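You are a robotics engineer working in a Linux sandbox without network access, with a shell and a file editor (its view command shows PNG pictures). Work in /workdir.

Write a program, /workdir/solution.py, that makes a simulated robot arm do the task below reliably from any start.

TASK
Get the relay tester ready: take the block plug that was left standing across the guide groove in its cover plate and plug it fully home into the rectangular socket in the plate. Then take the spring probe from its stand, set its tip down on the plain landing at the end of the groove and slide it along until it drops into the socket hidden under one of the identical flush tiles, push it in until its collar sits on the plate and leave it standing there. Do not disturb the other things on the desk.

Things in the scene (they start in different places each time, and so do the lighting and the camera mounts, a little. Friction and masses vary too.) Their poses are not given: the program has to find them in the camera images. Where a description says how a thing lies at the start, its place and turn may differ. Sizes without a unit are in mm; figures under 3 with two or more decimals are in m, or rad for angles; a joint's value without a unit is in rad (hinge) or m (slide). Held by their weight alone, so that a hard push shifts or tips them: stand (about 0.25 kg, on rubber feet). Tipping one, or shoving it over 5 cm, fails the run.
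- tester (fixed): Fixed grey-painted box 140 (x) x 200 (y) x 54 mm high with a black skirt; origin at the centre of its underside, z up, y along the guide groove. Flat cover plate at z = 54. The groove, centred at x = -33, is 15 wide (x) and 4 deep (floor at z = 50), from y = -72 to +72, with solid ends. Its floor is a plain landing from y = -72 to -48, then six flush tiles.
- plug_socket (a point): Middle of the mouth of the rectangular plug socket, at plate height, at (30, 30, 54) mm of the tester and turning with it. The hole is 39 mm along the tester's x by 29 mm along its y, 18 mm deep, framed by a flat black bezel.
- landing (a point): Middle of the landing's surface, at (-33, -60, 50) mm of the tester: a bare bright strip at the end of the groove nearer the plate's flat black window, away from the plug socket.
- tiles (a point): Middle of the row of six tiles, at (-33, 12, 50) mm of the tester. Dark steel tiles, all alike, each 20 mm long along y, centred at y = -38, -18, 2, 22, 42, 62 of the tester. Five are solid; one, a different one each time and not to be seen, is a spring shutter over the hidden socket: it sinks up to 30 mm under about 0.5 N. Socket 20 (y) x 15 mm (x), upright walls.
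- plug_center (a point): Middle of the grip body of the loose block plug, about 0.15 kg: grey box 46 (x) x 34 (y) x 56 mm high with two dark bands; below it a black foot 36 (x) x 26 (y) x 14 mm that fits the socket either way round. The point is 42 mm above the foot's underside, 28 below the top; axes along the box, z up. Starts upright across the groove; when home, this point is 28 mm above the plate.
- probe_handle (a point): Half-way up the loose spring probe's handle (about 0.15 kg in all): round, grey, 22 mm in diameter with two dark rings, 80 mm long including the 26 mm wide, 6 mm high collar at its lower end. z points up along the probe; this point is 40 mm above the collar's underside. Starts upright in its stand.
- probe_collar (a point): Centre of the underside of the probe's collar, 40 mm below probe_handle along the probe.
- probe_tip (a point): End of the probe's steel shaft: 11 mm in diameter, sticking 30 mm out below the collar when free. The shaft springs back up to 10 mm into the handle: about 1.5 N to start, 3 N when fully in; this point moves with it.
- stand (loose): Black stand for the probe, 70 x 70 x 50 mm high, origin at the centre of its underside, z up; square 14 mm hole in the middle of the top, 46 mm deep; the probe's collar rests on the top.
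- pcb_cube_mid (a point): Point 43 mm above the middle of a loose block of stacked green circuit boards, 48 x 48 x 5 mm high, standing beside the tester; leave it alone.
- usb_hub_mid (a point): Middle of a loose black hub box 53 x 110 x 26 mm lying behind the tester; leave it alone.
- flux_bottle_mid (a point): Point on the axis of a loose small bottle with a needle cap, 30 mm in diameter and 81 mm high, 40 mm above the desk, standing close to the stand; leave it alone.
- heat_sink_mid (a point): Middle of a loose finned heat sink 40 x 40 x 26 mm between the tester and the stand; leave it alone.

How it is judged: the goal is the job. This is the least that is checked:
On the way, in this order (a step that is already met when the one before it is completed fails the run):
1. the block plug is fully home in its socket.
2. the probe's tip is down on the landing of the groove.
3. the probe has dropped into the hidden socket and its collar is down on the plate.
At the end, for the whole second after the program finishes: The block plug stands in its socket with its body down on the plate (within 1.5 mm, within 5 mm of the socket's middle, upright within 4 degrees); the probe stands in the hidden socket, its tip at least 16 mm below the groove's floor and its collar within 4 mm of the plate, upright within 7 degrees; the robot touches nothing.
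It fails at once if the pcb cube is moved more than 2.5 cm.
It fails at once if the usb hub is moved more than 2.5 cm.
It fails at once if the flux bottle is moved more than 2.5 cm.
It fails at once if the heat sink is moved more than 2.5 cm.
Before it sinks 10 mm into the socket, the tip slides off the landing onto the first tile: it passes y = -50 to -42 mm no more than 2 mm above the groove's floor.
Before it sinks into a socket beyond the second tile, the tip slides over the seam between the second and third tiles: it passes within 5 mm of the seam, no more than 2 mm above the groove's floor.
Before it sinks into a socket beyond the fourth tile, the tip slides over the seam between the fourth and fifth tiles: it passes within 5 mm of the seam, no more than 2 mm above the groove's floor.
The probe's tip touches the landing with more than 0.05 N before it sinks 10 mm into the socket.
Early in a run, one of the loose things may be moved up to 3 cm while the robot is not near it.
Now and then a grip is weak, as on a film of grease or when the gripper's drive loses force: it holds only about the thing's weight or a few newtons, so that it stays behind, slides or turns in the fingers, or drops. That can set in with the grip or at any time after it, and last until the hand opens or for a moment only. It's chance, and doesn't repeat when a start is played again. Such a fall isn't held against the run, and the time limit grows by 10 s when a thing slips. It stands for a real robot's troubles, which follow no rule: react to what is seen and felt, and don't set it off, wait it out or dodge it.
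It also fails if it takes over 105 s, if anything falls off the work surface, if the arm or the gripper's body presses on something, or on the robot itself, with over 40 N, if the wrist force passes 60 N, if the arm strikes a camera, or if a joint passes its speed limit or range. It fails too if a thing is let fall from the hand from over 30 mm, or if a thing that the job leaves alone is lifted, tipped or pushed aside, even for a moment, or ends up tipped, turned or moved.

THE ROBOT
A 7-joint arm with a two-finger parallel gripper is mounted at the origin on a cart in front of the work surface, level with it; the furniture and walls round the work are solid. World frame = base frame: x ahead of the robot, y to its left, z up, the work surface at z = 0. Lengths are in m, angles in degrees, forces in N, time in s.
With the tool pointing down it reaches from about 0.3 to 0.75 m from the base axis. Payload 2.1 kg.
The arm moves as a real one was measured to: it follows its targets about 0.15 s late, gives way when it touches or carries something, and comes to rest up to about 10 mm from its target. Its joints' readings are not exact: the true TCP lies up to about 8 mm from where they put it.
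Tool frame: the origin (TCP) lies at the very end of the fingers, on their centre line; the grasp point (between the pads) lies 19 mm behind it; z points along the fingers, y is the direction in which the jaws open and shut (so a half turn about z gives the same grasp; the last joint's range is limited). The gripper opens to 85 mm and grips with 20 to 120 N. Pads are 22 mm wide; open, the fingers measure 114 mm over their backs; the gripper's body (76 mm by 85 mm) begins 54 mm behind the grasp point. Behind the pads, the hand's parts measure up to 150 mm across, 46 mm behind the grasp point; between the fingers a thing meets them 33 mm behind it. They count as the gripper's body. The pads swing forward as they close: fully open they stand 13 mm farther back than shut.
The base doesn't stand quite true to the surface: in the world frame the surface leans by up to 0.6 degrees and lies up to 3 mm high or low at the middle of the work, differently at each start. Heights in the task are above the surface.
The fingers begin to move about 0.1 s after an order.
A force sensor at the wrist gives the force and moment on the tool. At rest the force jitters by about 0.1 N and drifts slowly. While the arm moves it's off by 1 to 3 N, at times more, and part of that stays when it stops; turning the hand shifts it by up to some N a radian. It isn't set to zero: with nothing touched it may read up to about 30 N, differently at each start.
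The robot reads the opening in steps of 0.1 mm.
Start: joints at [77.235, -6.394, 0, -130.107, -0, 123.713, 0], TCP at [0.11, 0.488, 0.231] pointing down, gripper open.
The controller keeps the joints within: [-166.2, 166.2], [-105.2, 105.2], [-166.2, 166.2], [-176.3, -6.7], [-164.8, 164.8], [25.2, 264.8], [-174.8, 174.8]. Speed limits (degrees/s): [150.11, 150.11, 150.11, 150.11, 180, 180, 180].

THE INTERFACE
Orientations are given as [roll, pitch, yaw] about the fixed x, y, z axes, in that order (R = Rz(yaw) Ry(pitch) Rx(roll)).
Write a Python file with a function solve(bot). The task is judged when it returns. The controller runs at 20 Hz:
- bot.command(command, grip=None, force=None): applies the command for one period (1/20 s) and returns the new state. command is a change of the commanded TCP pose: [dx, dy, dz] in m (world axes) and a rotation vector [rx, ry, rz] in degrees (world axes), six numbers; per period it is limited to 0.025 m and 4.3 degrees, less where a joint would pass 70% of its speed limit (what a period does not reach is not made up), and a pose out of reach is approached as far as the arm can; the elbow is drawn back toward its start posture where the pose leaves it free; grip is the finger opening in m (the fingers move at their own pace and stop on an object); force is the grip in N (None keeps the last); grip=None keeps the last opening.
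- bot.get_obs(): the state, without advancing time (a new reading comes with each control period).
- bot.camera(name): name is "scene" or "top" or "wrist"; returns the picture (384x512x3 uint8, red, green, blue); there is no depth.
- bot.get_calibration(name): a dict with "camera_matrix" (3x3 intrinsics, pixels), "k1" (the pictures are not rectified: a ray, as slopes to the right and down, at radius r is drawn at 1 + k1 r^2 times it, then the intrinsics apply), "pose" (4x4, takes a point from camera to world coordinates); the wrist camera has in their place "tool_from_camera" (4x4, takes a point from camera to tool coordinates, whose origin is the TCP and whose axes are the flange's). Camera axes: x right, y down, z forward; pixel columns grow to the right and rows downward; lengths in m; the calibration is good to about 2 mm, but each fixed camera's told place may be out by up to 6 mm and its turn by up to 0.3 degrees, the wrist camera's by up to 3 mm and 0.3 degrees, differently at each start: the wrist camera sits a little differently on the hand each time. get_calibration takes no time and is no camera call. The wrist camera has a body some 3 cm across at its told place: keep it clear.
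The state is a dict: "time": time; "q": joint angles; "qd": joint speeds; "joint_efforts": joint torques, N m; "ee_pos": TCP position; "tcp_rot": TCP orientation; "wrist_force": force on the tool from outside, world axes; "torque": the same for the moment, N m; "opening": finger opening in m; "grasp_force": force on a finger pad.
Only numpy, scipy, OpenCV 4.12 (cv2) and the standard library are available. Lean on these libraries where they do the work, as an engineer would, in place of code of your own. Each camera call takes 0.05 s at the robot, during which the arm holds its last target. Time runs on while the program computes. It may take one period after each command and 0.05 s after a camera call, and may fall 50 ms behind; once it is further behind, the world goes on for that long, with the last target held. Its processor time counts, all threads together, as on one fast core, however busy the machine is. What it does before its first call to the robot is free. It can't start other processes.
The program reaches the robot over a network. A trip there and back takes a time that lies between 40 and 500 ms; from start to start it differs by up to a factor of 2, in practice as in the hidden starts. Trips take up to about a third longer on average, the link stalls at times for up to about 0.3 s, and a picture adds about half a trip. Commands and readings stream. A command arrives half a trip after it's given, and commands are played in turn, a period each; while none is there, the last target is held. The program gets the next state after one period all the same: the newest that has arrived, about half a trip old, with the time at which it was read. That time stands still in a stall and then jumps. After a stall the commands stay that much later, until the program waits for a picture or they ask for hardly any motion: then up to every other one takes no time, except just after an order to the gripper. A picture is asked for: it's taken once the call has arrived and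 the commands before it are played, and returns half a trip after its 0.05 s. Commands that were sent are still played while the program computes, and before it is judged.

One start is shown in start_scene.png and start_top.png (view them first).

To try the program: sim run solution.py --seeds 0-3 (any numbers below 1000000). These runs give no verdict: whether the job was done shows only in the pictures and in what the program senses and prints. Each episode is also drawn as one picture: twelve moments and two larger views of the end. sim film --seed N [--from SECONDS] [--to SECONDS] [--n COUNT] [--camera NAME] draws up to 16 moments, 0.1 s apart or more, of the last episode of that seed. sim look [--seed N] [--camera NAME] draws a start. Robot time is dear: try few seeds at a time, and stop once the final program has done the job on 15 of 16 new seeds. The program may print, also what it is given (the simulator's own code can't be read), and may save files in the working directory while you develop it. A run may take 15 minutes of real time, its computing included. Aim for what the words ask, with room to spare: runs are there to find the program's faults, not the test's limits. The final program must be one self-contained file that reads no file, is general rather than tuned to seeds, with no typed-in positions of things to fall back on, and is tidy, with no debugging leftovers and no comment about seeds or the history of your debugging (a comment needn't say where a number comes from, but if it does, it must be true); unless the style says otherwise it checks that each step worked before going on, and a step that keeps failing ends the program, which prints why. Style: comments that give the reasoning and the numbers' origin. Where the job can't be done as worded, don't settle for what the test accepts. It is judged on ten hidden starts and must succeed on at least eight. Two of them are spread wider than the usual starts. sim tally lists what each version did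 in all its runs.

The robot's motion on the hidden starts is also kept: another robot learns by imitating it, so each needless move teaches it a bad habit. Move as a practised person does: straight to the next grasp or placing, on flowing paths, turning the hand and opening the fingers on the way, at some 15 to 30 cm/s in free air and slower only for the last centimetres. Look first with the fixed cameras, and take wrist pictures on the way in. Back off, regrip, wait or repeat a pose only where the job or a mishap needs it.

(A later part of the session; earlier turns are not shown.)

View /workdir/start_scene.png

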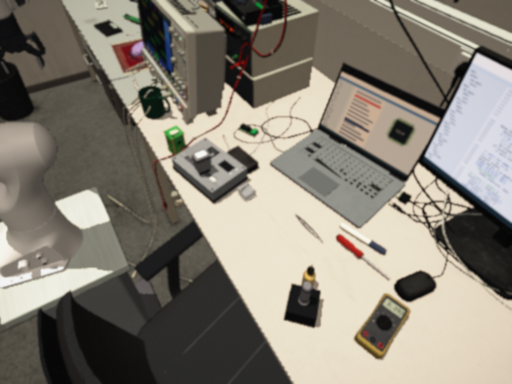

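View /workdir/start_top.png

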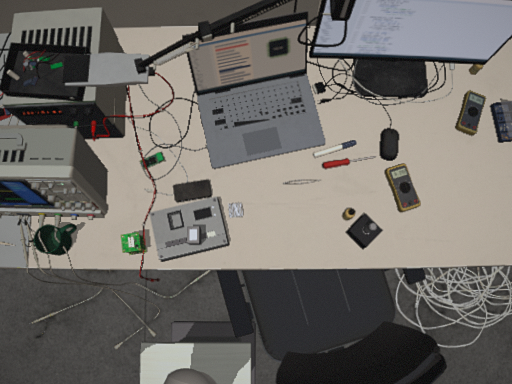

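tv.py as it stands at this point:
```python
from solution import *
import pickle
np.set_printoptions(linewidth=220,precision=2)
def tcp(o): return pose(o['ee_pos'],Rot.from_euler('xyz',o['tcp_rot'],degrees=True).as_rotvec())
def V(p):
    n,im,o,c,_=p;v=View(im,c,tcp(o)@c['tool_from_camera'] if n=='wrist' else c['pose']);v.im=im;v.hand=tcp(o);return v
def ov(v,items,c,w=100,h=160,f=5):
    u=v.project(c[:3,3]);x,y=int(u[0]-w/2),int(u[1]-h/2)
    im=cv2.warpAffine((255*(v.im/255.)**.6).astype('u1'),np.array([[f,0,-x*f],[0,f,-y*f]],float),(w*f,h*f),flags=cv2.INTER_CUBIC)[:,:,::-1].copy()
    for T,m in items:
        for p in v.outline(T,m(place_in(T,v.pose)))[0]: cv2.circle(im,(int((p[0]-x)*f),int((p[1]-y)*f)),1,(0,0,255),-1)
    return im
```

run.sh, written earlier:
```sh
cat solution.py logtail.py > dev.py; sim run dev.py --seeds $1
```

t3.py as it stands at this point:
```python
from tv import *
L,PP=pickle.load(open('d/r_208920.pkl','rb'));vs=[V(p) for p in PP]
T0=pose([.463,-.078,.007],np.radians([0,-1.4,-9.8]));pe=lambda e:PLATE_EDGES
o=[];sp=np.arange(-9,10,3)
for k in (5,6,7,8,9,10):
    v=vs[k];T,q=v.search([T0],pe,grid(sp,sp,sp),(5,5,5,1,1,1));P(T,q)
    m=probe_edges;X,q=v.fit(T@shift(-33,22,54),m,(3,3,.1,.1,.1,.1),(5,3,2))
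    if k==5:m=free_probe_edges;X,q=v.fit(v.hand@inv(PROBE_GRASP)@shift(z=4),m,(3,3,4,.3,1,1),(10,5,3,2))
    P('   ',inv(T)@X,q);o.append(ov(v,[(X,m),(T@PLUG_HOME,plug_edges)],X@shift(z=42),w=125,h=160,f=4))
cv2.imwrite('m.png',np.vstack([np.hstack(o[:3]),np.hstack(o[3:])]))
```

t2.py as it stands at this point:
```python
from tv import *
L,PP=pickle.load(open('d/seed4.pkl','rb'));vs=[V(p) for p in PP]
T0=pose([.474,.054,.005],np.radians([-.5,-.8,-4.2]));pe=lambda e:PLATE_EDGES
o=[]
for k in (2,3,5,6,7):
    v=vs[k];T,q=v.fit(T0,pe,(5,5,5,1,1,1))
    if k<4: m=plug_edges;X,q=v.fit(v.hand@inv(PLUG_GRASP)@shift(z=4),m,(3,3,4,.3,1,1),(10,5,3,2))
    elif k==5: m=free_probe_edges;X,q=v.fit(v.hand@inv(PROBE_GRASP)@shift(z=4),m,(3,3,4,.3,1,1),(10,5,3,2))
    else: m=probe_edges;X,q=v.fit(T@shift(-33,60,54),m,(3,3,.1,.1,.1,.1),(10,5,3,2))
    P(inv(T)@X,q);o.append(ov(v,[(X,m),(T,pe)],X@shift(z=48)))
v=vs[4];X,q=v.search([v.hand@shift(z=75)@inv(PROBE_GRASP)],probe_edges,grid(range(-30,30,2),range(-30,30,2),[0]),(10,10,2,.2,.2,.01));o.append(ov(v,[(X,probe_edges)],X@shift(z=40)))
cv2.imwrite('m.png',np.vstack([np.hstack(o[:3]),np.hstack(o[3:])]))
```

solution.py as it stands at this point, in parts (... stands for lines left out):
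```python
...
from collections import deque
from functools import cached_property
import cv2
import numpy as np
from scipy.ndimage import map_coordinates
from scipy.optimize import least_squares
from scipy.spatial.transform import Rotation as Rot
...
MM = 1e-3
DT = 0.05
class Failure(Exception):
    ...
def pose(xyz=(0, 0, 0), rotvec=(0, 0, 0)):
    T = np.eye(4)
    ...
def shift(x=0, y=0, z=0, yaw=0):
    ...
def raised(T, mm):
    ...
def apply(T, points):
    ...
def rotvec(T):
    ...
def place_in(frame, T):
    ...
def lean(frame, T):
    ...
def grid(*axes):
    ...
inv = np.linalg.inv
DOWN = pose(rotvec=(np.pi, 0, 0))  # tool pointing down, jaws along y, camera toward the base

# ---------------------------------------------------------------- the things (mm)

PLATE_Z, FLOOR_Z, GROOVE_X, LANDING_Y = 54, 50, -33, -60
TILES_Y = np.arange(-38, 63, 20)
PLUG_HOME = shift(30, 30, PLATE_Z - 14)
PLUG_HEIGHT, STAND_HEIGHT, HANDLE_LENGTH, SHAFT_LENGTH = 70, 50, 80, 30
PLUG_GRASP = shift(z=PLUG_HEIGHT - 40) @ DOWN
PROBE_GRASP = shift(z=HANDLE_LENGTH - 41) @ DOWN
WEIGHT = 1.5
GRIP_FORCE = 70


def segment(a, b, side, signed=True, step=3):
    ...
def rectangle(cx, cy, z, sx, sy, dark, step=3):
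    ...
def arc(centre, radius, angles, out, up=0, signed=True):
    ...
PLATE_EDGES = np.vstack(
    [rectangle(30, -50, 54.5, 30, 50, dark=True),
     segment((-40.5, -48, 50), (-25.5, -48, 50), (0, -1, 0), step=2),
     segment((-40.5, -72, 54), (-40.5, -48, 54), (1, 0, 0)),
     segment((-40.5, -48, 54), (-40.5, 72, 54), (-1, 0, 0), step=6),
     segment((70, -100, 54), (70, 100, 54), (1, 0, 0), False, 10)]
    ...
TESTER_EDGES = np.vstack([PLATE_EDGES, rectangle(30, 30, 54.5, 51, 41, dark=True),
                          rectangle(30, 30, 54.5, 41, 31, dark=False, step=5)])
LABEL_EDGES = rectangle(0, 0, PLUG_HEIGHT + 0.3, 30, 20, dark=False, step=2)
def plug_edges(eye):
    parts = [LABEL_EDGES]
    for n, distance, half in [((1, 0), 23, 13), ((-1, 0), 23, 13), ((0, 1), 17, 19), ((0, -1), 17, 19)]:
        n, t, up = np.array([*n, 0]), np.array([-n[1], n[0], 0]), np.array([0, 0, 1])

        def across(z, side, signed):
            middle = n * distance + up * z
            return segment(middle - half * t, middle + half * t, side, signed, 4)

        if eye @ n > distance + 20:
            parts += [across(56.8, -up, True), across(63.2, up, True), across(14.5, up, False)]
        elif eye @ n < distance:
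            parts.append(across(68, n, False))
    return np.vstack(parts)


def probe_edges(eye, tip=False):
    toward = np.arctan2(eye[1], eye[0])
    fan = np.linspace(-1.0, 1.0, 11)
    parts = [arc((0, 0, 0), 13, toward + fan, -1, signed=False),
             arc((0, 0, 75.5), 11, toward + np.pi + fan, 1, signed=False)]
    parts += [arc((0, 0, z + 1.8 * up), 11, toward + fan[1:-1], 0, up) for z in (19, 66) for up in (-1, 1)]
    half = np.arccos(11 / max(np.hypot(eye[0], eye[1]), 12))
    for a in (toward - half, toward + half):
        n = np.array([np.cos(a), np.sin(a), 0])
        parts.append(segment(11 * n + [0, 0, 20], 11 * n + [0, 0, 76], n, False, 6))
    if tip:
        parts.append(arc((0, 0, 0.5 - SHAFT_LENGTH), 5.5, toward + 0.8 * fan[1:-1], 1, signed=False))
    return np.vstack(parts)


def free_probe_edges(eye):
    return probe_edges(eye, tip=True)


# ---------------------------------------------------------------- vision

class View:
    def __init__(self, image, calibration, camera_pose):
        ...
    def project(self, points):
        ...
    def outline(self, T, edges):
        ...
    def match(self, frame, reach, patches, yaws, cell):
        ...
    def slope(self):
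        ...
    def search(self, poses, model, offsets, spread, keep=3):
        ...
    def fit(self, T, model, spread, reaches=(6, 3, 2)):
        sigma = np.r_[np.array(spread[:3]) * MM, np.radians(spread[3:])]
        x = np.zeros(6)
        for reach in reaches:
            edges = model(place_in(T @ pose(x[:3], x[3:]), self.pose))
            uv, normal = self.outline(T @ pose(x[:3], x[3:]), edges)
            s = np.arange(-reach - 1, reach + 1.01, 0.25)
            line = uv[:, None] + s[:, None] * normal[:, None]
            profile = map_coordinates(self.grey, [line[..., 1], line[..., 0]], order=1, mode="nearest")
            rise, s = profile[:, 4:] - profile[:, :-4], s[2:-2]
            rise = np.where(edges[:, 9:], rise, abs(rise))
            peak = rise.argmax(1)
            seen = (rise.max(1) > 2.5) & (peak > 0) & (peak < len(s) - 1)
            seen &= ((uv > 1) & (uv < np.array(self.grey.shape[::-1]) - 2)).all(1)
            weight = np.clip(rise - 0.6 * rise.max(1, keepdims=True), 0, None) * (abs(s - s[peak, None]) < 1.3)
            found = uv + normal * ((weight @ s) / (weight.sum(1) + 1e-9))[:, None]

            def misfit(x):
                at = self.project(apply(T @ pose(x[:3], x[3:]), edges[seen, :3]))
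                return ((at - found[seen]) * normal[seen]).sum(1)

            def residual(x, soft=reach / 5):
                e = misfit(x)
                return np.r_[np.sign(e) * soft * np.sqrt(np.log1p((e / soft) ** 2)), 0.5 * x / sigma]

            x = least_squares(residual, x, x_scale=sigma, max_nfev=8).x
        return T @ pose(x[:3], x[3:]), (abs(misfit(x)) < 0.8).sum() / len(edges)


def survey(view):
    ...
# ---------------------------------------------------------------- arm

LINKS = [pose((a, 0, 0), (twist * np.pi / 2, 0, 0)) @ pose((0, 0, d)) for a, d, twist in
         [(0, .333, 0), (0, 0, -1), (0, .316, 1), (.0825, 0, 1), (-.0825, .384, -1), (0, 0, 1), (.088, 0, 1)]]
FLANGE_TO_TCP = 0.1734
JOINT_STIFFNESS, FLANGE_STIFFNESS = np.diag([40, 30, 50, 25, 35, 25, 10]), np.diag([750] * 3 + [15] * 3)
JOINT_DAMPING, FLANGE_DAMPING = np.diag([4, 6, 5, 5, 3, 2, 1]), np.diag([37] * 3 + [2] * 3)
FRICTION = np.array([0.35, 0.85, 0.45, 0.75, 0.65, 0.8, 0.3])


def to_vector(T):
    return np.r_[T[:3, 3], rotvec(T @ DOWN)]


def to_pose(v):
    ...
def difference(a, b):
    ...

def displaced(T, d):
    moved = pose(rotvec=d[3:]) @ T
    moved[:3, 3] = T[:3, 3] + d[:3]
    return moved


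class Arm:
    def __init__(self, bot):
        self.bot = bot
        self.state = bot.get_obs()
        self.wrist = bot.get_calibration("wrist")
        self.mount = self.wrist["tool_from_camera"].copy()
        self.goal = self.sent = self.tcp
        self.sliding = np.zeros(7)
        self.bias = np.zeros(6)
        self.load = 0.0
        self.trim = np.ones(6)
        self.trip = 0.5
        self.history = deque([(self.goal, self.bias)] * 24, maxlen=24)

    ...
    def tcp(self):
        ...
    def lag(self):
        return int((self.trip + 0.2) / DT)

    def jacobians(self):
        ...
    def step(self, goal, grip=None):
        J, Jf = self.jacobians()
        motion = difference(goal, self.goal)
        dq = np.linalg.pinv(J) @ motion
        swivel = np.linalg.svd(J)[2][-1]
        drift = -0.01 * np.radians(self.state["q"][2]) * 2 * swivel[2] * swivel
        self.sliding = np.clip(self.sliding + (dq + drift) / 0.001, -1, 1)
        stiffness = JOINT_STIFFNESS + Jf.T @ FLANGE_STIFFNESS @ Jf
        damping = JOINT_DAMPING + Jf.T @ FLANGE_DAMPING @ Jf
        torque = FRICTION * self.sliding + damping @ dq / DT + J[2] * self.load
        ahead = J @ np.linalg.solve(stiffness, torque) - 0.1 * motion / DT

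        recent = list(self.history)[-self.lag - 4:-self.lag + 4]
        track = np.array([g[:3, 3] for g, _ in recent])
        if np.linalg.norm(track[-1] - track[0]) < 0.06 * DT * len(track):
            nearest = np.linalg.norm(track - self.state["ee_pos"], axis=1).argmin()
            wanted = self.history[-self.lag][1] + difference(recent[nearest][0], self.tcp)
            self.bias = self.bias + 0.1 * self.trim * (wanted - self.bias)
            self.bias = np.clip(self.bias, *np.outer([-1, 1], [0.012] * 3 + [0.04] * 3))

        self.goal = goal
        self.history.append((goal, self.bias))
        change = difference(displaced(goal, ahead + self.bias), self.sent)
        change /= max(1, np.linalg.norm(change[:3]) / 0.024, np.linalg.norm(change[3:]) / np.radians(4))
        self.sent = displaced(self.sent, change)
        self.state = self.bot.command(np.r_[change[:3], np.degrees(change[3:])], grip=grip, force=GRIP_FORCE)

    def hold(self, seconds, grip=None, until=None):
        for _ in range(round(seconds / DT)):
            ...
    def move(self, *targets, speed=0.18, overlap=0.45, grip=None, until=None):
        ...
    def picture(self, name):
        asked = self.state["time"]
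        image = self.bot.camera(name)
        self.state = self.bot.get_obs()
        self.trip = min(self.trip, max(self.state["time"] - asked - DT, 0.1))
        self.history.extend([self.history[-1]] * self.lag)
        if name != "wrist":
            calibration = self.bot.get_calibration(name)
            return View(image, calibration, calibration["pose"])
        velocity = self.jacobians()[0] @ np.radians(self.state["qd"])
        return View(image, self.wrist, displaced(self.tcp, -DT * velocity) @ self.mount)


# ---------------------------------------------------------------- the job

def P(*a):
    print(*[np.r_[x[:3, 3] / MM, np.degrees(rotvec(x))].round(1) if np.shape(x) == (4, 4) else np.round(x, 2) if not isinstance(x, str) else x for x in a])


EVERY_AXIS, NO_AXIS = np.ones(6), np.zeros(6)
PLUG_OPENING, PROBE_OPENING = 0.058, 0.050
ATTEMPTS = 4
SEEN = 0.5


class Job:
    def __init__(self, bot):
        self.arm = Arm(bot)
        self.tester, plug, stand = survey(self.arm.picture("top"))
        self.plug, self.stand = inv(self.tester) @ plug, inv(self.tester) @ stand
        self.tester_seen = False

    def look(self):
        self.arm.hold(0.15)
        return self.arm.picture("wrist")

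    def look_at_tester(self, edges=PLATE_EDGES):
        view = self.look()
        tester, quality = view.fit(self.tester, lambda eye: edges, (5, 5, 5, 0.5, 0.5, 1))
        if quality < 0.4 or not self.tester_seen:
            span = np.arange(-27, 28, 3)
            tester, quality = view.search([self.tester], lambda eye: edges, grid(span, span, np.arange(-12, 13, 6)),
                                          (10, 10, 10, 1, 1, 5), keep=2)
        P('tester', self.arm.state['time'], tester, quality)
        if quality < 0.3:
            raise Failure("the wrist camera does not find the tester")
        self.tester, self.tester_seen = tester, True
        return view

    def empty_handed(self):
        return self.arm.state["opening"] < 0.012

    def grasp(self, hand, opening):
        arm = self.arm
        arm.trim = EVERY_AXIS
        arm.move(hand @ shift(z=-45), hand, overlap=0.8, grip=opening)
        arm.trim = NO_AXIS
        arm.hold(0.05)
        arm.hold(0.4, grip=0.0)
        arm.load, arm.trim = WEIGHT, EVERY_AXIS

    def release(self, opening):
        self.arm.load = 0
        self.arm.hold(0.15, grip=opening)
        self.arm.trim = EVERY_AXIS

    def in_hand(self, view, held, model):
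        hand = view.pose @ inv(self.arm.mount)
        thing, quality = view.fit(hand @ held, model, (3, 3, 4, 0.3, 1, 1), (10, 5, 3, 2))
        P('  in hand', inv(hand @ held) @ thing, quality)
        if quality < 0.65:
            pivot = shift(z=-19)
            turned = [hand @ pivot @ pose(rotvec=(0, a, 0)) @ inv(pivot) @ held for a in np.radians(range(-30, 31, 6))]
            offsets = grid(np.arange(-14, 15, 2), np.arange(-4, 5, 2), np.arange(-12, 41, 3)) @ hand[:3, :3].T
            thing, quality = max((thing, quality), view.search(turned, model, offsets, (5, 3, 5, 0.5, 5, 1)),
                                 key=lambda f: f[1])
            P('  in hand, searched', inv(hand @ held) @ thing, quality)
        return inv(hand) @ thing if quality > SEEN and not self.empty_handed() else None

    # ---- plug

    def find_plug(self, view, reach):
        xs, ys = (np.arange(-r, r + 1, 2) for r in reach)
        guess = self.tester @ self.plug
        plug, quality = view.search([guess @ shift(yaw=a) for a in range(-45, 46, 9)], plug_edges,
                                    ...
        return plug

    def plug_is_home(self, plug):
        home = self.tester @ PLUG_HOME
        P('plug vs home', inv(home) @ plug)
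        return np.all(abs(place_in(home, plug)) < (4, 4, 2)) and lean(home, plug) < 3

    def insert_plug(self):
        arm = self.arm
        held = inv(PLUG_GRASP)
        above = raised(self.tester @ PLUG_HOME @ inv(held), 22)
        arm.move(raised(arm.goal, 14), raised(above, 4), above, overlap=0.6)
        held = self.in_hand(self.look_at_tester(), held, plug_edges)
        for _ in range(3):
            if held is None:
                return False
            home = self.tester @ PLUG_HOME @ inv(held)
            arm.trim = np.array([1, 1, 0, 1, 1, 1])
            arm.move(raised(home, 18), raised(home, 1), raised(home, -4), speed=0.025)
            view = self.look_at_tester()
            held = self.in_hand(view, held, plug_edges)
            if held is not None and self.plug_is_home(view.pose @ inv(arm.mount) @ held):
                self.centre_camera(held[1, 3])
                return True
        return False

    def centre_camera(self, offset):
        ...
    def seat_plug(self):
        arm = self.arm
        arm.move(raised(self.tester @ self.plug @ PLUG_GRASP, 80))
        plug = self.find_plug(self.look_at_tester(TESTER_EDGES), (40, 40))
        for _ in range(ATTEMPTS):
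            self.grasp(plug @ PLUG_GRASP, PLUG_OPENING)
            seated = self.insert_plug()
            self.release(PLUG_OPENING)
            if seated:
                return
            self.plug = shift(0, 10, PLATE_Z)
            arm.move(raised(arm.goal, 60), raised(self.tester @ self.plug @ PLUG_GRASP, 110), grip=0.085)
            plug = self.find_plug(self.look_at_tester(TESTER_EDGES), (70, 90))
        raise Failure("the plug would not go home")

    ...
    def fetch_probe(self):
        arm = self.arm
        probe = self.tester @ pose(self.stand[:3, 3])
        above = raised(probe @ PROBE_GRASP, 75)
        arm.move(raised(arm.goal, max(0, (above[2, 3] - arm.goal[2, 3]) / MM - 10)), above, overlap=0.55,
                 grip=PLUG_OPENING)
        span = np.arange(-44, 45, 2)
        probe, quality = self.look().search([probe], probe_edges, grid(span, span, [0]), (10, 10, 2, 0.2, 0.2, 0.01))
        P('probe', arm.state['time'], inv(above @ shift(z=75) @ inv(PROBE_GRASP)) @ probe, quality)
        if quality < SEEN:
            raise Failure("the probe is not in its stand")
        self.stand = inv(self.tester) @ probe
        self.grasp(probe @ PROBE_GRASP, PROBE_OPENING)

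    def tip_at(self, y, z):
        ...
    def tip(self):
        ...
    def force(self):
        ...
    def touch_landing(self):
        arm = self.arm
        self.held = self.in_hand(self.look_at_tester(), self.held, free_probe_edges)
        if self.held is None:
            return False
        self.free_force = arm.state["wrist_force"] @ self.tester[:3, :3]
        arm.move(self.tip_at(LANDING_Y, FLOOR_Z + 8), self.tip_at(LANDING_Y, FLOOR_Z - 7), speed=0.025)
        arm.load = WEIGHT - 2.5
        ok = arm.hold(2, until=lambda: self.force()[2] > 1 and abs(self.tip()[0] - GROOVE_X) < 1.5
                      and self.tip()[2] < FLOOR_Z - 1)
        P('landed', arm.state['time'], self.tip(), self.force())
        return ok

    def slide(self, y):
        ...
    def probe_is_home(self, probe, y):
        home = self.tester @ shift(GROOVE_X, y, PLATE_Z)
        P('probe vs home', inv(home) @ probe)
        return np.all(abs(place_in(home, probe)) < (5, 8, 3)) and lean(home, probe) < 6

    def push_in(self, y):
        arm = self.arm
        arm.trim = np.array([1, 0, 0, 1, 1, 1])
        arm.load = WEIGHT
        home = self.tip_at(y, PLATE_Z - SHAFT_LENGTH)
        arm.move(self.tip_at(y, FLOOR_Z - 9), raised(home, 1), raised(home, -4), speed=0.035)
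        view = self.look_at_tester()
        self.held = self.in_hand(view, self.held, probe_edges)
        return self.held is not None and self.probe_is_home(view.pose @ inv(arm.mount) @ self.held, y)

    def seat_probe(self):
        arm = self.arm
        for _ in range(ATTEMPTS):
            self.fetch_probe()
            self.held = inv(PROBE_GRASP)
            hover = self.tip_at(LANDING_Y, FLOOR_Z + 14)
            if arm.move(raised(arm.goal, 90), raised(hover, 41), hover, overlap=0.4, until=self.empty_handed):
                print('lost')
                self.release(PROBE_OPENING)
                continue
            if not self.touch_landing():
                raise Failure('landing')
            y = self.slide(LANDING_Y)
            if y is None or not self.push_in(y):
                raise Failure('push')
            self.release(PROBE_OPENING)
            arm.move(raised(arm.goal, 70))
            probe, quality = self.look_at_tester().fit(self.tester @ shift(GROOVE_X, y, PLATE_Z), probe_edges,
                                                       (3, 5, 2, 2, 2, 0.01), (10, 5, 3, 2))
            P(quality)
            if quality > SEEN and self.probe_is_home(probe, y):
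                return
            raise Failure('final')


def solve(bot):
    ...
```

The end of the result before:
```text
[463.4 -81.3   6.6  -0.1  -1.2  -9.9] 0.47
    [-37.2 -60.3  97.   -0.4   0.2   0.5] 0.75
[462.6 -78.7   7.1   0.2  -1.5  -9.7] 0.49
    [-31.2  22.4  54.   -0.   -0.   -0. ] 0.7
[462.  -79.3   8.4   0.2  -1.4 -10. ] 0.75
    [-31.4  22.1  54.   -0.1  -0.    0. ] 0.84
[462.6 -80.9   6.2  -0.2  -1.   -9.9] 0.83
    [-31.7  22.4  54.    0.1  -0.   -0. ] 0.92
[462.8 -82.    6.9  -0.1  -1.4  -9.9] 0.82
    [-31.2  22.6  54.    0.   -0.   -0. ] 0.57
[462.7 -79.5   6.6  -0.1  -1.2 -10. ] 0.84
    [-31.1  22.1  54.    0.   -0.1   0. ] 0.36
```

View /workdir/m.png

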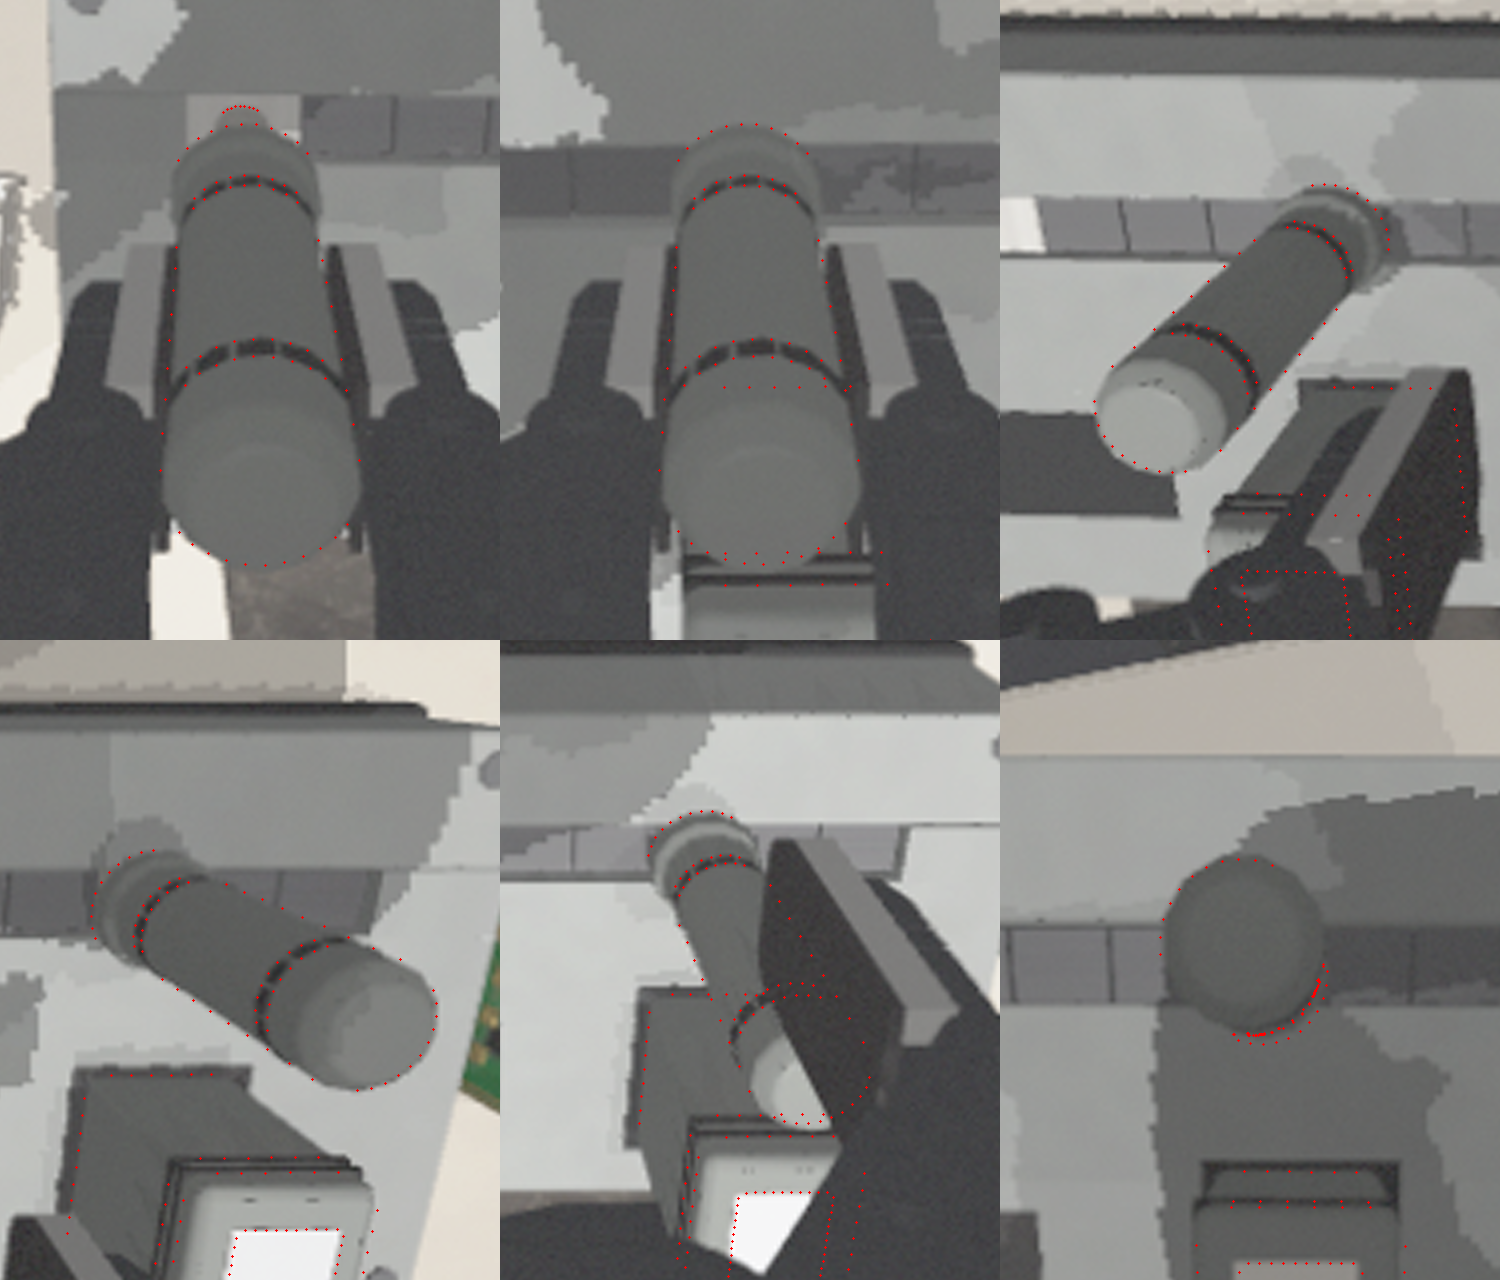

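```bash
cd /workdir; cat > t4.py <<'E'
from tv import *
def edge(v,T,E,reach=3):
    uv,n=v.outline(T,E);s=np.arange(-reach-1,reach+1.01,.1);ln=uv[:,None]+s[:,None]*n[:,None]
    p=map_coordinates(v.grey,[ln[...,1],ln[...,0]],order=3);r=p[:,10:]-p[:,:-10];r=np.where(E[:,9:],r,abs(r));s=s[5:-5]
    k=r.argmax(1);return uv+n*s[k][:,None],n,(r.max(1)>2.5)&(k>0)&(k<len(s)-1)
def model(eye,p):
    rc,z1,z2,w,rho,top,r=p
    t=np.arctan2(eye[1],eye[0]);fan=np.linspace(-1,1,11);d=np.hypot(*eye[:2])
    parts=[arc((0,0,0),rc,t+fan,-1,signed=False)]
    e=arc((0,0,0),1,t+np.pi+fan,1,signed=False);el=np.arctan2(d*np.cos(fan)+r,eye[2]-top)
    e[:,:2]*=(r-rho+rho*np.cos(el))[:,None];e[:,2]=(top-rho+rho*np.sin(el))*MM;parts.append(e)
    parts+=[arc((0,0,z+w*u),r,t+fan[1:-1],0,u) for z in(z1,z2) for u in(-1,1)]
    h=np.arccos(11/max(d,12))
    for a in(t-h,t+h):
        n=np.array([np.cos(a),np.sin(a),0]);parts.append(segment(r*n+[0,0,20],r*n+[0,0,72],n,False,6))
    return np.vstack(parts)
D=[];pe=lambda e:PLATE_EDGES;sp=np.arange(-9,10,3)
for j,(f,T0,ks) in enumerate([('d/r_208920.pkl',pose([.463,-.078,.007],np.radians([0,-1.4,-9.8])),(6,7,8,9)),('d/seed4.pkl',pose([.474,.054,.005],np.radians([-.5,-.8,-4.2])),(6,7))]):
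    L,PP=pickle.load(open(f,'rb'))
    for k in ks:
        v=V(PP[k]);T,q=v.search([T0],pe,grid(sp,sp,sp),(5,5,5,1,1,1));D.append((j,v,T))
x=np.array([13,19,66,1.8,6,80,11,-31.3,22.3,-30.5,60])
for it in range(3):
    def X(x,j,T): return T@shift(*x[7+2*j:9+2*j],54)
    ob=[edge(v,X(x,j,T),model(place_in(X(x,j,T),v.pose),x[:7])) for j,v,T in D]
    def f(x): return [((v.project(apply(X(x,j,T),model(place_in(X(x,j,T),v.pose),x[:7])[:,:3]))-o[0])*o[1]).sum(1)*o[2] for (j,v,T),o in zip(D,ob)]
    x=least_squares(lambda x:np.r_[np.hstack(f(x)),(x[5]-80)*3],x,loss='cauchy',f_scale=.4).x;print(x)
for e in f(x): print(np.array([np.median(p) for p in np.split(e,[11,22,31,40,49,58,66])]))
E
python3 t4.py
```

```text
[ 12.71  19.41  65.76   1.85   5.36  79.98  10.87 -31.56  22.31 -30.73  59.76]
[ 12.72  19.4   65.72   1.84   5.38  79.98  10.88 -31.55  22.31 -30.7   59.75]
[ 12.72  19.4   65.74   1.85   5.38  79.98  10.88 -31.55  22.31 -30.7   59.74]
[ 0.   -1.5  -0.1  -0.19  0.58 -0.37 -0.05 -2.9 ]
[ 0.    0.1   0.   -0.1   0.09  0.41  0.15 -0.21]
[ 0.3   0.31 -0.2   0.01 -0.02  0.52 -0.15  0.45]
[ 0.   -0.4   0.   -0.1   0.    0.    0.    0.25]
[-0.3   0.01 -0.2   0.1  -0.31  0.83  0.14 -3.04]
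[ 0.1  -0.21 -1.29 -0.4   0.09 -0.59 -0.06 -0.14]
```

```bash
cd /workdir; cat > t5.py <<'E'
from tv import *
for f in ['d/r_208920.pkl','d/seed4.pkl']:
    L,PP=pickle.load(open(f,'rb'));O=[l[0] for l in L];t=np.array([o['time'] for o in O]);keep=np.r_[True,np.diff(t)>0];O=[o for o,k in zip(O,keep) if k];t=t[keep]
    qd=np.radians([o['qd'] for o in O]);qdd=np.gradient(qd,t,axis=0);A=[];B=[]
    for i,o in enumerate(O):
        if o['grasp_force']>1 or i<2 or i>len(O)-2 or t[i+1]-t[i-1]>.16: continue
        T=np.eye(4);Ts=[]
        for l,a in zip(LINKS,np.radians(o['q'])): T=T@l@pose(rotvec=(0,0,a));Ts.append(T)
        Ts=np.array(Ts);Z=Ts[:,:3,2]
        G=[np.cross(Z,v)[:,2]*(np.arange(7)<=l) for l in range(1,7) for v in Ts[l,:3,:3].T]
        M=[]
        for l,off in[(2,0),(4,0),(6,.1),(6,.2)]:
            Jv=(np.cross(Z,Ts[l,:3,3]+off*Z[l]-Ts[:,:3,3])*(np.arange(7)<=l)[:,None]);M.append(Jv@Jv.T@qdd[i])
        a=np.c_[np.diag(np.sign(qd[i])),np.diag(qd[i]),np.diag(qdd[i]),np.array(M).T,np.array(G).T];m=abs(qd[i])>.015
        A.append(a[m]);B.append(o['joint_efforts'][m])
    A=np.vstack(A);B=np.hstack(B);x=np.linalg.lstsq(A,B,rcond=1e-4)[0];print(x[:7],x[7:14],x[14:25],(A@x-B).std())
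    for p in PP[1:]:
        o=p[2];a=Arm.__new__(Arm);a.state=o;J,Jf=a.jacobians();K=JOINT_STIFFNESS+Jf.T@FLANGE_STIFFNESS@Jf;_,g,s,b,_=L[p[4]-1]
        print(K@np.linalg.pinv(J)@difference(s,tcp(o)),'err',difference(tcp(o),g)[:3]*1e3,'bias',b[:3]*1e3,'ff',(difference(s,g)-b)[:3]*1e3,o['qd'][[1,3,5]])
E
python3 t5.py
```

```text
[1.2  1.42 0.66 0.75 0.88 0.85 0.38] [ 0.22  0.17  0.82  0.18 -0.04 -0.05 -0.01] [  0.29   2.43   0.15   0.02   0.09   0.04   0.04 -16.02   3.14   2.62   0.16] 0.24281397128143323
[-0.23  0.71 -0.89  0.71  0.62  0.88 -0.28] err [0.16 0.65 0.96] bias [ 0.45 -0.12  1.05] ff [ 5.41 -0.45 -1.85] [0.68 0.05 0.2 ]
[-0.48 -0.42 -0.4   1.29  0.77  0.91  0.32] err [ 0.34 -1.05  1.69] bias [-0.03 -0.89  2.79] ff [ 6.02 -0.04 -0.46] [-0.05  0.1   0.01]
[-0.44  0.84 -0.12  0.2   0.51  0.96 -0.16] err [-0.73 -0.33  4.41] bias [ 1.19 -0.67  2.79] ff [ 3.28 -0.03 -0.81] [-0.    0.01 -0.03]
[-0.99  0.16 -0.73  1.    0.3  -0.57 -0.13] err [ 1.52 -0.17  0.54] bias [ 2.09 -0.57  1.4 ] ff [-1.06 -0.33 -0.15] [-0.02 -0.04 -0.06]
[ 0.05 -1.37  0.04  1.41  0.42  1.09  0.31] err [-1.37 -2.62 -0.82] bias [ 0.48 -0.22  3.23] ff [ 3.24 -2.71 -1.22] [-0.05 -0.03  0.15]
[ 0.01  1.34  0.17 -0.42 -0.78  0.9   0.19] err [0.45 2.45 4.79] bias [1.32 2.3  2.18] ff [ 3.27 -1.75 -1.17] [ 0.07 -0.03 -0.04]
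[-0.22  0.69  0.01  0.63  0.01  0.95  0.32] err [-3.33 -1.83  0.09] bias [-0.25  0.13  0.56] ff [ 2.85 -1.24 -2.12] [0.17 0.02 0.35]
[-0.38 -0.17 -0.58  0.93  0.36 -0.65 -0.31] err [ 2.97  2.03 -1.5 ] bias [1.84 0.78 0.51] ff [-0.08  1.43 -0.61] [ 0.04  0.06 -0.19]
[-0.64 -0.87 -0.69 -0.03  0.02  0.9  -0.02] err [-0.77  2.38  0.95] bias [-0.33 -1.01  1.69] ff [1.49 1.21 0.21] [0.01 0.03 0.03]
[-0.09 -0.21 -0.09  0.81  0.48 -0.62  0.33] err [ 0.85 -2.17 -0.75] bias [ 0.03 -2.43  1.12] ff [-0.29  1.59 -0.6 ] [-0.03  0.03 -0.05]
[1.11 1.39 0.86 0.76 0.89 0.88 0.38] [ 0.4   0.31  0.61 -0.05  0.06 -0.08 -0.02] [ 0.01  0.51 -0.04 -0.08  0.09  0.01  0.04  3.69  3.84  0.88  1.02] 0.13003260556792057
[-0.01  0.65 -0.58  0.87  0.69  0.84 -0.29] err [-0.23  0.26  0.27] bias [0.24 0.14 0.64] ff [ 5.19  2.06 -1.8 ] [0.26 0.1  0.09]
[-0.22 -0.79 -0.13  1.34  0.7   0.88  0.3 ] err [ 1.19 -1.3   1.64] bias [ 0.22 -0.59  3.43] ff [ 5.8   1.46 -0.47] [ 0.15  0.03 -0.09]
[-0.29  0.34 -0.12  0.51  0.36  0.98  0.04] err [-1.27 -0.66  4.03] bias [0.71 0.03 3.43] ff [ 3.24  0.4  -0.75] [ 0.01 -0.01  0.05]
[-0.73 -0.55 -0.9   1.12 -0.27 -0.46  0.16] err [1.85 1.7  0.59] bias [2.05 0.63 1.6 ] ff [-2.26 -0.28  1.04] [ 0.02  0.09 -0.07]
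[-0.07 -1.35  0.31  1.4  -0.62  1.09  0.34] err [-0.65 -0.82 -0.57] bias [ 0.34 -0.72  3.38] ff [ 3.99 -1.8  -1.25] [ 0.06 -0.07  0.09]
[ 0.27  1.09  0.22 -0.62 -0.78  0.91  0.06] err [ 1.28 -0.11  2.74] bias [1.37 0.4  0.63] ff [ 3.74 -0.3  -1.06] [-0.08  0.08 -0.05]
[ 0.37 -0.31 -0.07  0.09  1.08 -0.61 -0.39] err [ 1.59 -1.51  1.24] bias [ 1.04  0.56 -0.37] ff [-3.17  0.5   2.68] [-0.    0.02 -0.07]
```

```bash
cd /workdir; cat > ed.py <<'E'
s=open('solution.py').read()
def R(a,b,n=1):
    global s
    assert s.count(a)>=1,a
    s=s.replace(a,b)
def between(a,b,new):
    global s
    i=s.index(a);j=s.index(b,i);s=s[:i]+new+s[j:]
R('across(14.5, up, False)','across(16.8, up, True)')
R('PLUG_HEIGHT - 40','PLUG_HEIGHT - 39')
between('def probe_edges','def free_probe','''def probe_edges(eye, tip=False):
    toward, distance = np.arctan2(eye[1], eye[0]), max(np.hypot(eye[0], eye[1]), 12)
    fan = np.linspace(-1.0, 1.0, 11)
    slant = np.arctan2(distance * np.cos(fan) + 11, eye[2] - HANDLE_LENGTH)
    shoulder = np.c_[0 * fan, 0 * fan, HANDLE_LENGTH - 5.4 + 5.4 * np.sin(slant)]
    parts = [arc((0, 0, 0), 12.7, toward + fan, -1, signed=False),
             arc(shoulder, 5.5 + 5.4 * np.cos(slant), toward + np.pi + fan, 1, signed=False)]
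    parts += [arc((0, 0, z + 1.85 * up), 10.9, toward + fan[1:-1], 0, up) for z in (19.4, 65.7) for up in (-1, 1)]
    for angle in toward + np.array([-1, 1]) * np.arccos(11 / distance):
        n = np.array([np.cos(angle), np.sin(angle), 0])
        parts.append(segment(10.9 * n + [0, 0, 20], 10.9 * n + [0, 0, 72], n, False, 6))
    if tip:
        parts.append(arc((0, 0, 0.5 - SHAFT_LENGTH), 5.4, toward + 0.8 * fan[1:-1], 1, signed=False))
    return np.vstack(parts)


''')
R("        x = np.zeros(6)\n","""        x = np.zeros(6)
        pivot = np.array([0, 0, 54 * MM])

        def moved(x):
            step = pose(rotvec=x[3:])
            step[:3, 3] = x[:3] + pivot - step[:3, :3] @ pivot
            return T @ step

""")
R('T @ pose(x[:3], x[3:])','moved(x)')
R('0.5 * x / sigma','x / sigma')
R('FRICTION = np.array([0.35, 0.85, 0.45, 0.75, 0.65, 0.8, 0.3])','''FRICTION = np.array([1.05, 1.25, 0.7, 0.7, 0.8, 0.8, 0.35])
INERTIA = np.diag([0.5, 0.8, 0.5, 0.1, 0.06, 0.04, 0.03])
WRIST_MASS, HAND_SAG = 3.5, 1.2''')
R("        self.load = 0.0\n","        self.load = 0.0\n        self.speed = np.zeros(7)\n        self.gripped_at = None\n")
between("        stiffness = JOINT_STIFFNESS","        recent =",'''        damping = JOINT_DAMPING + Jf.T @ FLANGE_DAMPING @ Jf
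        inertia = INERTIA + WRIST_MASS * Jf[:3].T @ Jf[:3]
        acceleration = np.clip((dq / DT - self.speed) / DT, -3, 3)
        self.speed = dq / DT
        torque = FRICTION * self.sliding + damping @ self.speed + inertia @ acceleration + J[2] * (HAND_SAG + self.load)
        ahead = J @ np.linalg.solve(stiffness(Jf), torque) - 0.04 * motion / DT

''')
R('class Arm:','''def stiffness(Jf):
    return JOINT_STIFFNESS + Jf.T @ FLANGE_STIFFNESS @ Jf


class Arm:''')
R("grip=grip, force=GRIP_FORCE)\n","""grip=grip, force=GRIP_FORCE)
        if self.state["opening"] > 0.04:
            self.gripped_at = self.tcp
""")
R("int((self.trip + 0.2) / DT)","int((self.trip + 0.15) / DT)")
between("        self.history.extend","# ---------------------------------------------------------------- the job",'''        if name != "wrist":
            calibration = self.bot.get_calibration(name)
            return View(image, calibration, calibration["pose"])
        J, Jf = self.jacobians()
        P('     err', 1e3 * difference(self.tcp, self.goal)[:3], np.degrees(difference(self.tcp, self.goal)[3:]), 'bias', 1e3 * self.bias[:3], 'v', 1e3 * (J @ np.radians(self.state["qd"]))[:3])
        spring = stiffness(Jf) @ np.linalg.pinv(J) @ (difference(self.sent, self.tcp) - self.bias)
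        self.sliding = np.clip((spring - J[2] * (HAND_SAG + self.load)) / FRICTION, -1, 1)
        self.goal = self.tcp
        self.history.extend([(self.goal, self.bias)] * self.history.maxlen)
        return View(image, self.wrist, displaced(self.tcp, -DT * J @ np.radians(self.state["qd"])) @ self.mount)


''')
between("    def in_hand(","    # ---- plug",'''    def as_gripped(self, thing, nominal):
        error = inv(nominal) @ inv(thing) @ self.arm.gripped_at
        return inv(nominal @ pose(error[:3, 3] * [1, 0, 1], rotvec(error) * [0, 1, 0]))

    def in_hand(self, view, held, model, doubt):
        if self.empty_handed():
            return None
        hand = view.pose @ inv(self.arm.mount)
        thing, quality = view.fit(hand @ held, model, (doubt, 2 * doubt, 1.5, 0.3, 0.4 * doubt, 1), (8, 4, 2))
        P('  in hand', inv(hand @ held) @ thing, quality)
        if quality < 0.6:
            pivot = shift(z=-19)
            turned = [hand @ pivot @ pose(rotvec=(0, a, 0)) @ inv(pivot) @ held for a in np.radians(range(-30, 31, 5))]
            offsets = grid(np.arange(-12, 13, 2), np.arange(-3, 4, 1.5), np.arange(-12, 41, 2)) @ hand[:3, :3].T
            slipped, better = view.search(turned, model, offsets, (2, 2, 3, 0.3, 3, 1))
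            P('  in hand, searched', inv(hand @ held) @ slipped, better)
            if better > quality + 0.1:
                thing, quality = slipped, better
        return inv(hand) @ thing if quality > 0.4 else None

''')
R("def insert_plug(self):","def insert_plug(self, plug):")
R("self.insert_plug()","self.insert_plug(plug)")
R("""        held = inv(PLUG_GRASP)
        above = raised(self.tester @ PLUG_HOME @ inv(held), 22)""","""        above = raised(self.tester @ PLUG_HOME @ PLUG_GRASP, 24)""")
R("self.in_hand(self.look_at_tester(), held, plug_edges)","self.in_hand(self.look_at_tester(), self.as_gripped(plug, PLUG_GRASP), plug_edges, 1.5)")
R("self.in_hand(view, held, plug_edges)","self.in_hand(view, held, plug_edges, 0.7)")
R("self.in_hand(view, self.held, probe_edges)","self.in_hand(view, self.held, probe_edges, 0.4)")
R("        self.grasp(probe @ PROBE_GRASP, PROBE_OPENING)\n","        self.grasp(probe @ PROBE_GRASP, PROBE_OPENING)\n        return probe\n")
R("            self.fetch_probe()","            probe = self.fetch_probe()")
R("            if not self.touch_landing():","            self.held = self.as_gripped(probe, PROBE_GRASP)\n            if not self.touch_landing():")
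R("self.held, free_probe_edges)","self.held, free_probe_edges, 1.2)")
R("< (5, 8, 3))","< (5, 8, 3.5))")
open('solution.py','w').write(s)
E
python3 ed.py; bash run.sh 5,6,8,9 || true
```

```text
seed 5: ran (23.99 s, 0.69 s of it while the program computed)
  peaks (forces smoothed over 0.04 s; joint_speed as a share of its limit): {'wrist_N': 5.2, 'joint_speed': 0.22}
  printed:
         err [-0.04 -0.46  0.31] [-0.13 -0.02  0.04] bias [-0.32  0.05  0.05] v [ 0.89 -0.9   0.15]
    tester 4.13 [526.1  53.    4.7   0.1  -1.    5.7] 0.83
    plug [-32.7  49.1  54.1   0.    0.   11. ] 0.79
         err [-0.82 -0.97  0.53] [-0.2   0.02  0.03] bias [-0.31  0.25 -0.01] v [0.1  2.71 0.57]
    tester 7.35 [525.8  55.6   4.3   0.1  -1.    5.8] 0.82
      in hand [-0.2 -0.1 -0.   0.  -0.1 -0.5] 0.75
         err [1.58 0.42 3.99] [ 0.13 -0.14  0.04] bias [-0.03 -0.53 -0.01] v [ 1.56 -1.81  0.41]
    tester 9.06 [525.7  55.6   4.2  -0.   -1.1   6.1] 0.77
      in hand [-0.4 -0.   0.3 -0.   0.1 -0.1] 0.75
    plug vs home [ 1.6  0.1  0.3  0.2  0.  -0.5]
         err [0.02 0.44 0.55] [-0.09 -0.09 -0.14] bias [ 0.17 -0.55 -0.02] v [-0.16 -2.16  0.04]
    probe 12.5 [  7.9 -13.7  -0.9  -0.   -0.    0. ] 0.68
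         err [ 0.11 -0.04 -0.62] [ 0.07  0.02 -0.01] bias [ 0.06 -0.36  0.14] v [0.23 1.6  0.09]
    tester 17.29 [527.1  53.3   4.1  -0.3  -1.1   5.8] 0.51
      in hand [ 0.1  0.1 -0.4  0.1  0.4 -0. ] 0.69
    landed 18.24 [-33.1  -59.63  47.64] [-0.65  0.28  1.8 ]
    drop 19.34 [-33.89 -39.14  41.47] [ 0.   -0.44  2.48] [-0.06  0.54 -2.79]
         err [ 1.14 -0.36  4.16] [-0.07 -0.23 -0.05] bias [ 0.4  -0.41  0.04] v [-0.39  0.47 -0.06]
    tester 20.89 [526.6  54.6   4.3  -0.2  -1.3   5.7] 0.36
      in hand [-0.1  0.   0.2  0.1  0.1  0. ] 0.78
    probe vs home [ 1.9 -1.9  0.4 -0.1  0.1  0.1]
         err [ 1.38 -0.56 -0.54] [-0.1  -0.09 -0.07] bias [ 0.4  -0.29  0.1 ] v [0.92 1.8  0.68]
    tester 22.51 [527.   53.1   4.2  -0.2  -1.2   5.7] 0.74
    0.81
    probe vs home [ 1.8 -1.5  0.1 -0.   0.2  0. ]
    Done: plug and probe are home.
    d/r_172210.pkl
seed 6: ran (27.61 s, 0.69 s of it while the program computed)
  peaks (forces smoothed over 0.04 s; joint_speed as a share of its limit): {'wrist_N': 17.77, 'joint_speed': 0.3}
  printed:
         err [ 2.63 -4.02 -0.27] [ 0.05 -0.15 -0.45] bias [ 1.52 -2.97 -0.23] v [ 1.62 -0.7  -3.3 ]
    tester 5.12 [522.5 -48.1   9.4  -0.3  -0.7  -5.2] 0.78
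    plug [-32.6  -4.9  54.1   0.    0.   -1.6] 0.89
         err [-1.12 -1.36  0.56] [-0.2   0.04 -0.11] bias [-0.52 -1.01  0.29] v [ 1.08 -3.02  0.86]
    tester 8.5 [520.6 -46.9   9.8  -0.1  -0.7  -4.5] 0.4
      in hand [-1.5  0.2  0.1 -0.  -0.2  0.1] 0.75
         err [ 0.66 -0.94 16.95] [ 0.05 -0.4  -0.11] bias [-0.3  -0.03  0.29] v [-0.63 -0.13 -0.66]
    tester 10.36 [520.7 -43.2   9.2  -0.3  -0.7  -4.8] 0.86
      in hand [ 0.1 -0.  -0.  -0.   0.1  0. ] 0.79
    plug vs home [ 1.1 -4.6 13.6  0.3 -0.2  0.2]
         err [0.57 0.1  3.98] [ 0.13 -0.07 -0.05] bias [-0.22 -0.45  0.29] v [-0.83 -0.91 -0.9 ]
    tester 12.18 [520.8 -43.    9.6  -0.4  -0.7  -4.8] 0.84
      in hand [-0.4 -0.   0.3 -0.   0.1 -0. ] 0.83
    plug vs home [ 0.2 -0.1 -0.   0.2  0.1 -0.2]
         err [-0.41  0.24  0.78] [-0.22  0.14 -0.22] bias [-0.16 -0.44  0.34] v [ 0.24  0.49 -0.27]
    probe 15.58 [  9.2 -10.3  -1.   -0.   -0.    0. ] 0.68
         err [ 0.02 -1.91 -0.16] [-0.34  0.07  0.08] bias [ 0.22 -0.74  0.37] v [0.53 1.2  0.15]
    tester 20.48 [521.9 -46.1   8.8  -0.6  -0.7  -4.8] 0.51
      in hand [-0.1  0.2 -0.8  0.2  0.4 -0. ] 0.82
    landed 21.51 [-32.72 -60.    47.75] [-0.12  0.01  1.7 ]
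    drop 22.66 [-32.91 -41.12  42.19] [ 0.02 -0.56  2.68] [-0.32  0.83 -3.03]
         err [ 1.1  -0.32  5.  ] [-0.16 -0.28  0.02] bias [ 0.45 -0.32 -0.09] v [ 0.4   0.84 -0.13]
    tester 24.35 [521.2 -44.9   9.2  -0.8  -0.7  -4.9] 0.4
      in hand [-0.1  0.1  0.1  0.1  0.1  0. ] 0.81
    probe vs home [ 2.1 -1.6  0.6  0.1 -0.1  0. ]
         err [ 1.27 -0.69 -0.39] [-0.1  -0.12 -0.08] bias [ 0.55 -0.24  0.02] v [0.4  0.75 0.73]
    tester 26.01 [521.6 -46.6   9.2  -0.7  -0.6  -5. ] 0.77
    0.81
    probe vs home [ 1.9 -1.1 -0.2 -0.1  0.3  0. ]
    Done: plug and probe are home.
    d/r_382013.pkl
seed 8: ran (28.75 s, 0.6 s of it while the program computed)
  peaks (forces smoothed over 0.04 s; joint_speed as a share of its limit): {'wrist_N': 6.23, 'joint_speed': 0.33}
  printed:
         err [-0.01 -1.76 -0.16] [ 0.24  0.2  -0.24] bias [ 0.35 -1.29 -0.08] v [-0.47 -3.53 -3.17]
    tester 4.98 [469.4 -10.6   4.3   0.   -0.8   8.9] 0.82
    plug [-32.5 -35.4  54.   -0.    0.   -1.4] 0.87
         err [-0.62 -1.82  0.59] [-0.15  0.01  0.07] bias [-0.75 -0.61  0.22] v [-1.46  3.18 -0.92]
    tester 8.41 [468.1  -6.4   4.7  -0.3  -0.8   9.2] 0.82
      in hand [-0.1 -1.9  0.4 -0.   0.  -0.4] 0.91
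         err [ 0.12 -0.75  2.75] [-0.03 -0.14 -0.06] bias [-0.36 -0.41  0.22] v [-0.39 -0.41 -0.38]
    tester 10.27 [467.8  -6.2   4.6  -0.3  -0.8   9.3] 0.78
      in hand [-0.6 -0.   1.  -0.   0.1 -0.1] 0.89
    plug vs home [-0.3 -1.2 -0.1  0.  -0.1 -0.2]
         err [-0.65 -0.21  0.54] [-0.25  0.11 -0.16] bias [-0.26 -0.27  0.27] v [-1.7  -1.87 -1.35]
    probe 13.5 [ 8.1 -8.7 -0.6 -0.  -0.   0. ] 0.74
         err [-0.04 -2.24 -0.23] [-0.69  0.13  0.3 ] bias [ 0.07 -0.46  0.18] v [-0.15  0.45 -0.11]
    tester 17.92 [468.8  -7.    4.4  -0.5  -0.7   9.1] 0.52
      in hand [ 0.1  0.2 -0.3  0.1  0.4 -0. ] 0.81
    landed 18.92 [-32.8  -59.61  48.47] [-0.33  0.62  1.46]
    drop 23.78 [-34.19  61.39  42.17] [ 0.01 -0.45  2.68] [ 0.49  0.49 -1.58]
         err [ 1.48 -0.43  4.73] [ 0.06 -0.22  0.04] bias [ 0.72 -0.57  0.4 ] v [-0.08 -0.04  0.22]
    tester 25.47 [467.3  -5.3   5.   -0.3  -0.7   9.2] 0.69
      in hand [-0.1 -0.1  0.3  0.   0.1 -0. ] 0.78
    probe vs home [ 2.7 -2.5  0.2 -0.1 -0.1  0. ]
         err [ 2.48 -1.08 -0.06] [-0.32 -0.06  0.01] bias [ 0.76 -0.62  0.47] v [-0.42  0.11  0.92]
    tester 27.23 [467.4  -6.7   5.8  -0.4  -0.9   9.1] 0.9
    0.78
    probe vs home [ 2.2 -2.3  0.7 -0.   0.3  0. ]
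    Done: plug and probe are home.
    d/r_10290.pkl
seed 9: ran (24.91 s, 0.64 s of it while the program computed)
  peaks (forces smoothed over 0.04 s; joint_speed as a share of its limit): {'wrist_N': 6.76, 'joint_speed': 0.32}
  printed:
         err [-0.1  -0.3   0.29] [-0.11  0.07  0.05] bias [-0.05  0.09  0.04] v [ 0.17  0.16 -1.97]
    tester 4.54 [517.8  15.2   4.   -0.4  -0.6  14.5] 0.82
    plug [-31.7 -14.4  54.   -0.    0.   -6.4] 0.82
         err [-0.87 -0.22  0.75] [ 0.07  0.02 -0.08] bias [-0.49 -0.53  0.31] v [-0.33  1.69 -0.29]
    tester 7.8 [516.9  17.5   4.2  -0.6  -0.5  14.5] 0.85
      in hand [-0.1  0.4  0.2  0.   0.  -0.1] 0.8
         err [0.98 0.29 3.8 ] [ 0.19 -0.09 -0.04] bias [-0.29 -0.32  0.31] v [0.78 0.34 0.43]
    tester 9.5 [516.6  17.8   4.2  -0.6  -0.4  14.6] 0.82
      in hand [-0.4 -0.   0.3 -0.   0.1  0. ] 0.8
    plug vs home [ 0.8 -0.3  0.2  0.2 -0.1 -0. ]
         err [0.19 1.15 1.02] [-0.05 -0.19 -0.17] bias [ 0.08 -0.41  0.28] v [ 0.98  1.3  -0.96]
    probe 13.18 [  6.7 -14.1  -0.4  -0.    0.   -0. ] 0.69
         err [-0.22 -1.58 -0.1 ] [-0.25  0.03  0.08] bias [-0.17 -0.44  0.62] v [-0.99  0.61 -1.24]
    tester 18.24 [518.   14.6   3.3  -0.7  -0.3  14.4] 0.52
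      in hand [ 0.2 -0.2 -0.5 -0.   0.3  0. ] 0.8
    landed 19.18 [-33.19 -59.48  48.41] [-1.05 -0.16  1.99]
    drop 20.29 [-32.73 -38.83  41.08] [-0.07 -0.59  2.56] [-0.15  0.57 -1.51]
         err [ 0.28 -0.39  4.89] [-0.14 -0.29 -0.01] bias [-0.6  -0.36  0.4 ] v [ 0.71 -0.62  1.08]
    tester 21.9 [517.6  15.7   3.5  -0.8  -0.5  14.5] 0.42
      in hand [-0.1  0.   0.1  0.   0.1  0. ] 0.78
    probe vs home [ 0.4 -1.7  0.8 -0.1  0.1 -0.1]
         err [ 0.7  -0.61 -0.2 ] [-0.14 -0.16 -0.07] bias [-0.42 -0.31  0.48] v [-0.1   1.88  0.08]
    tester 23.42 [517.7  14.    3.8  -0.9  -0.5  14.3] 0.75
    0.76
    probe vs home [ 0.4 -1.7 -0.3  0.   0.4 -0. ]
    Done: plug and probe are home.
    d/r_385765.pkl
seed 5 drawn, picture: /workdir/pics/film_12_5.png
seed 6 drawn, picture: /workdir/pics/film_12_6.png
seed 8 drawn, picture: /workdir/pics/film_12_8.png
seed 9 drawn, picture: /workdir/pics/film_12_9.png
4 run
```

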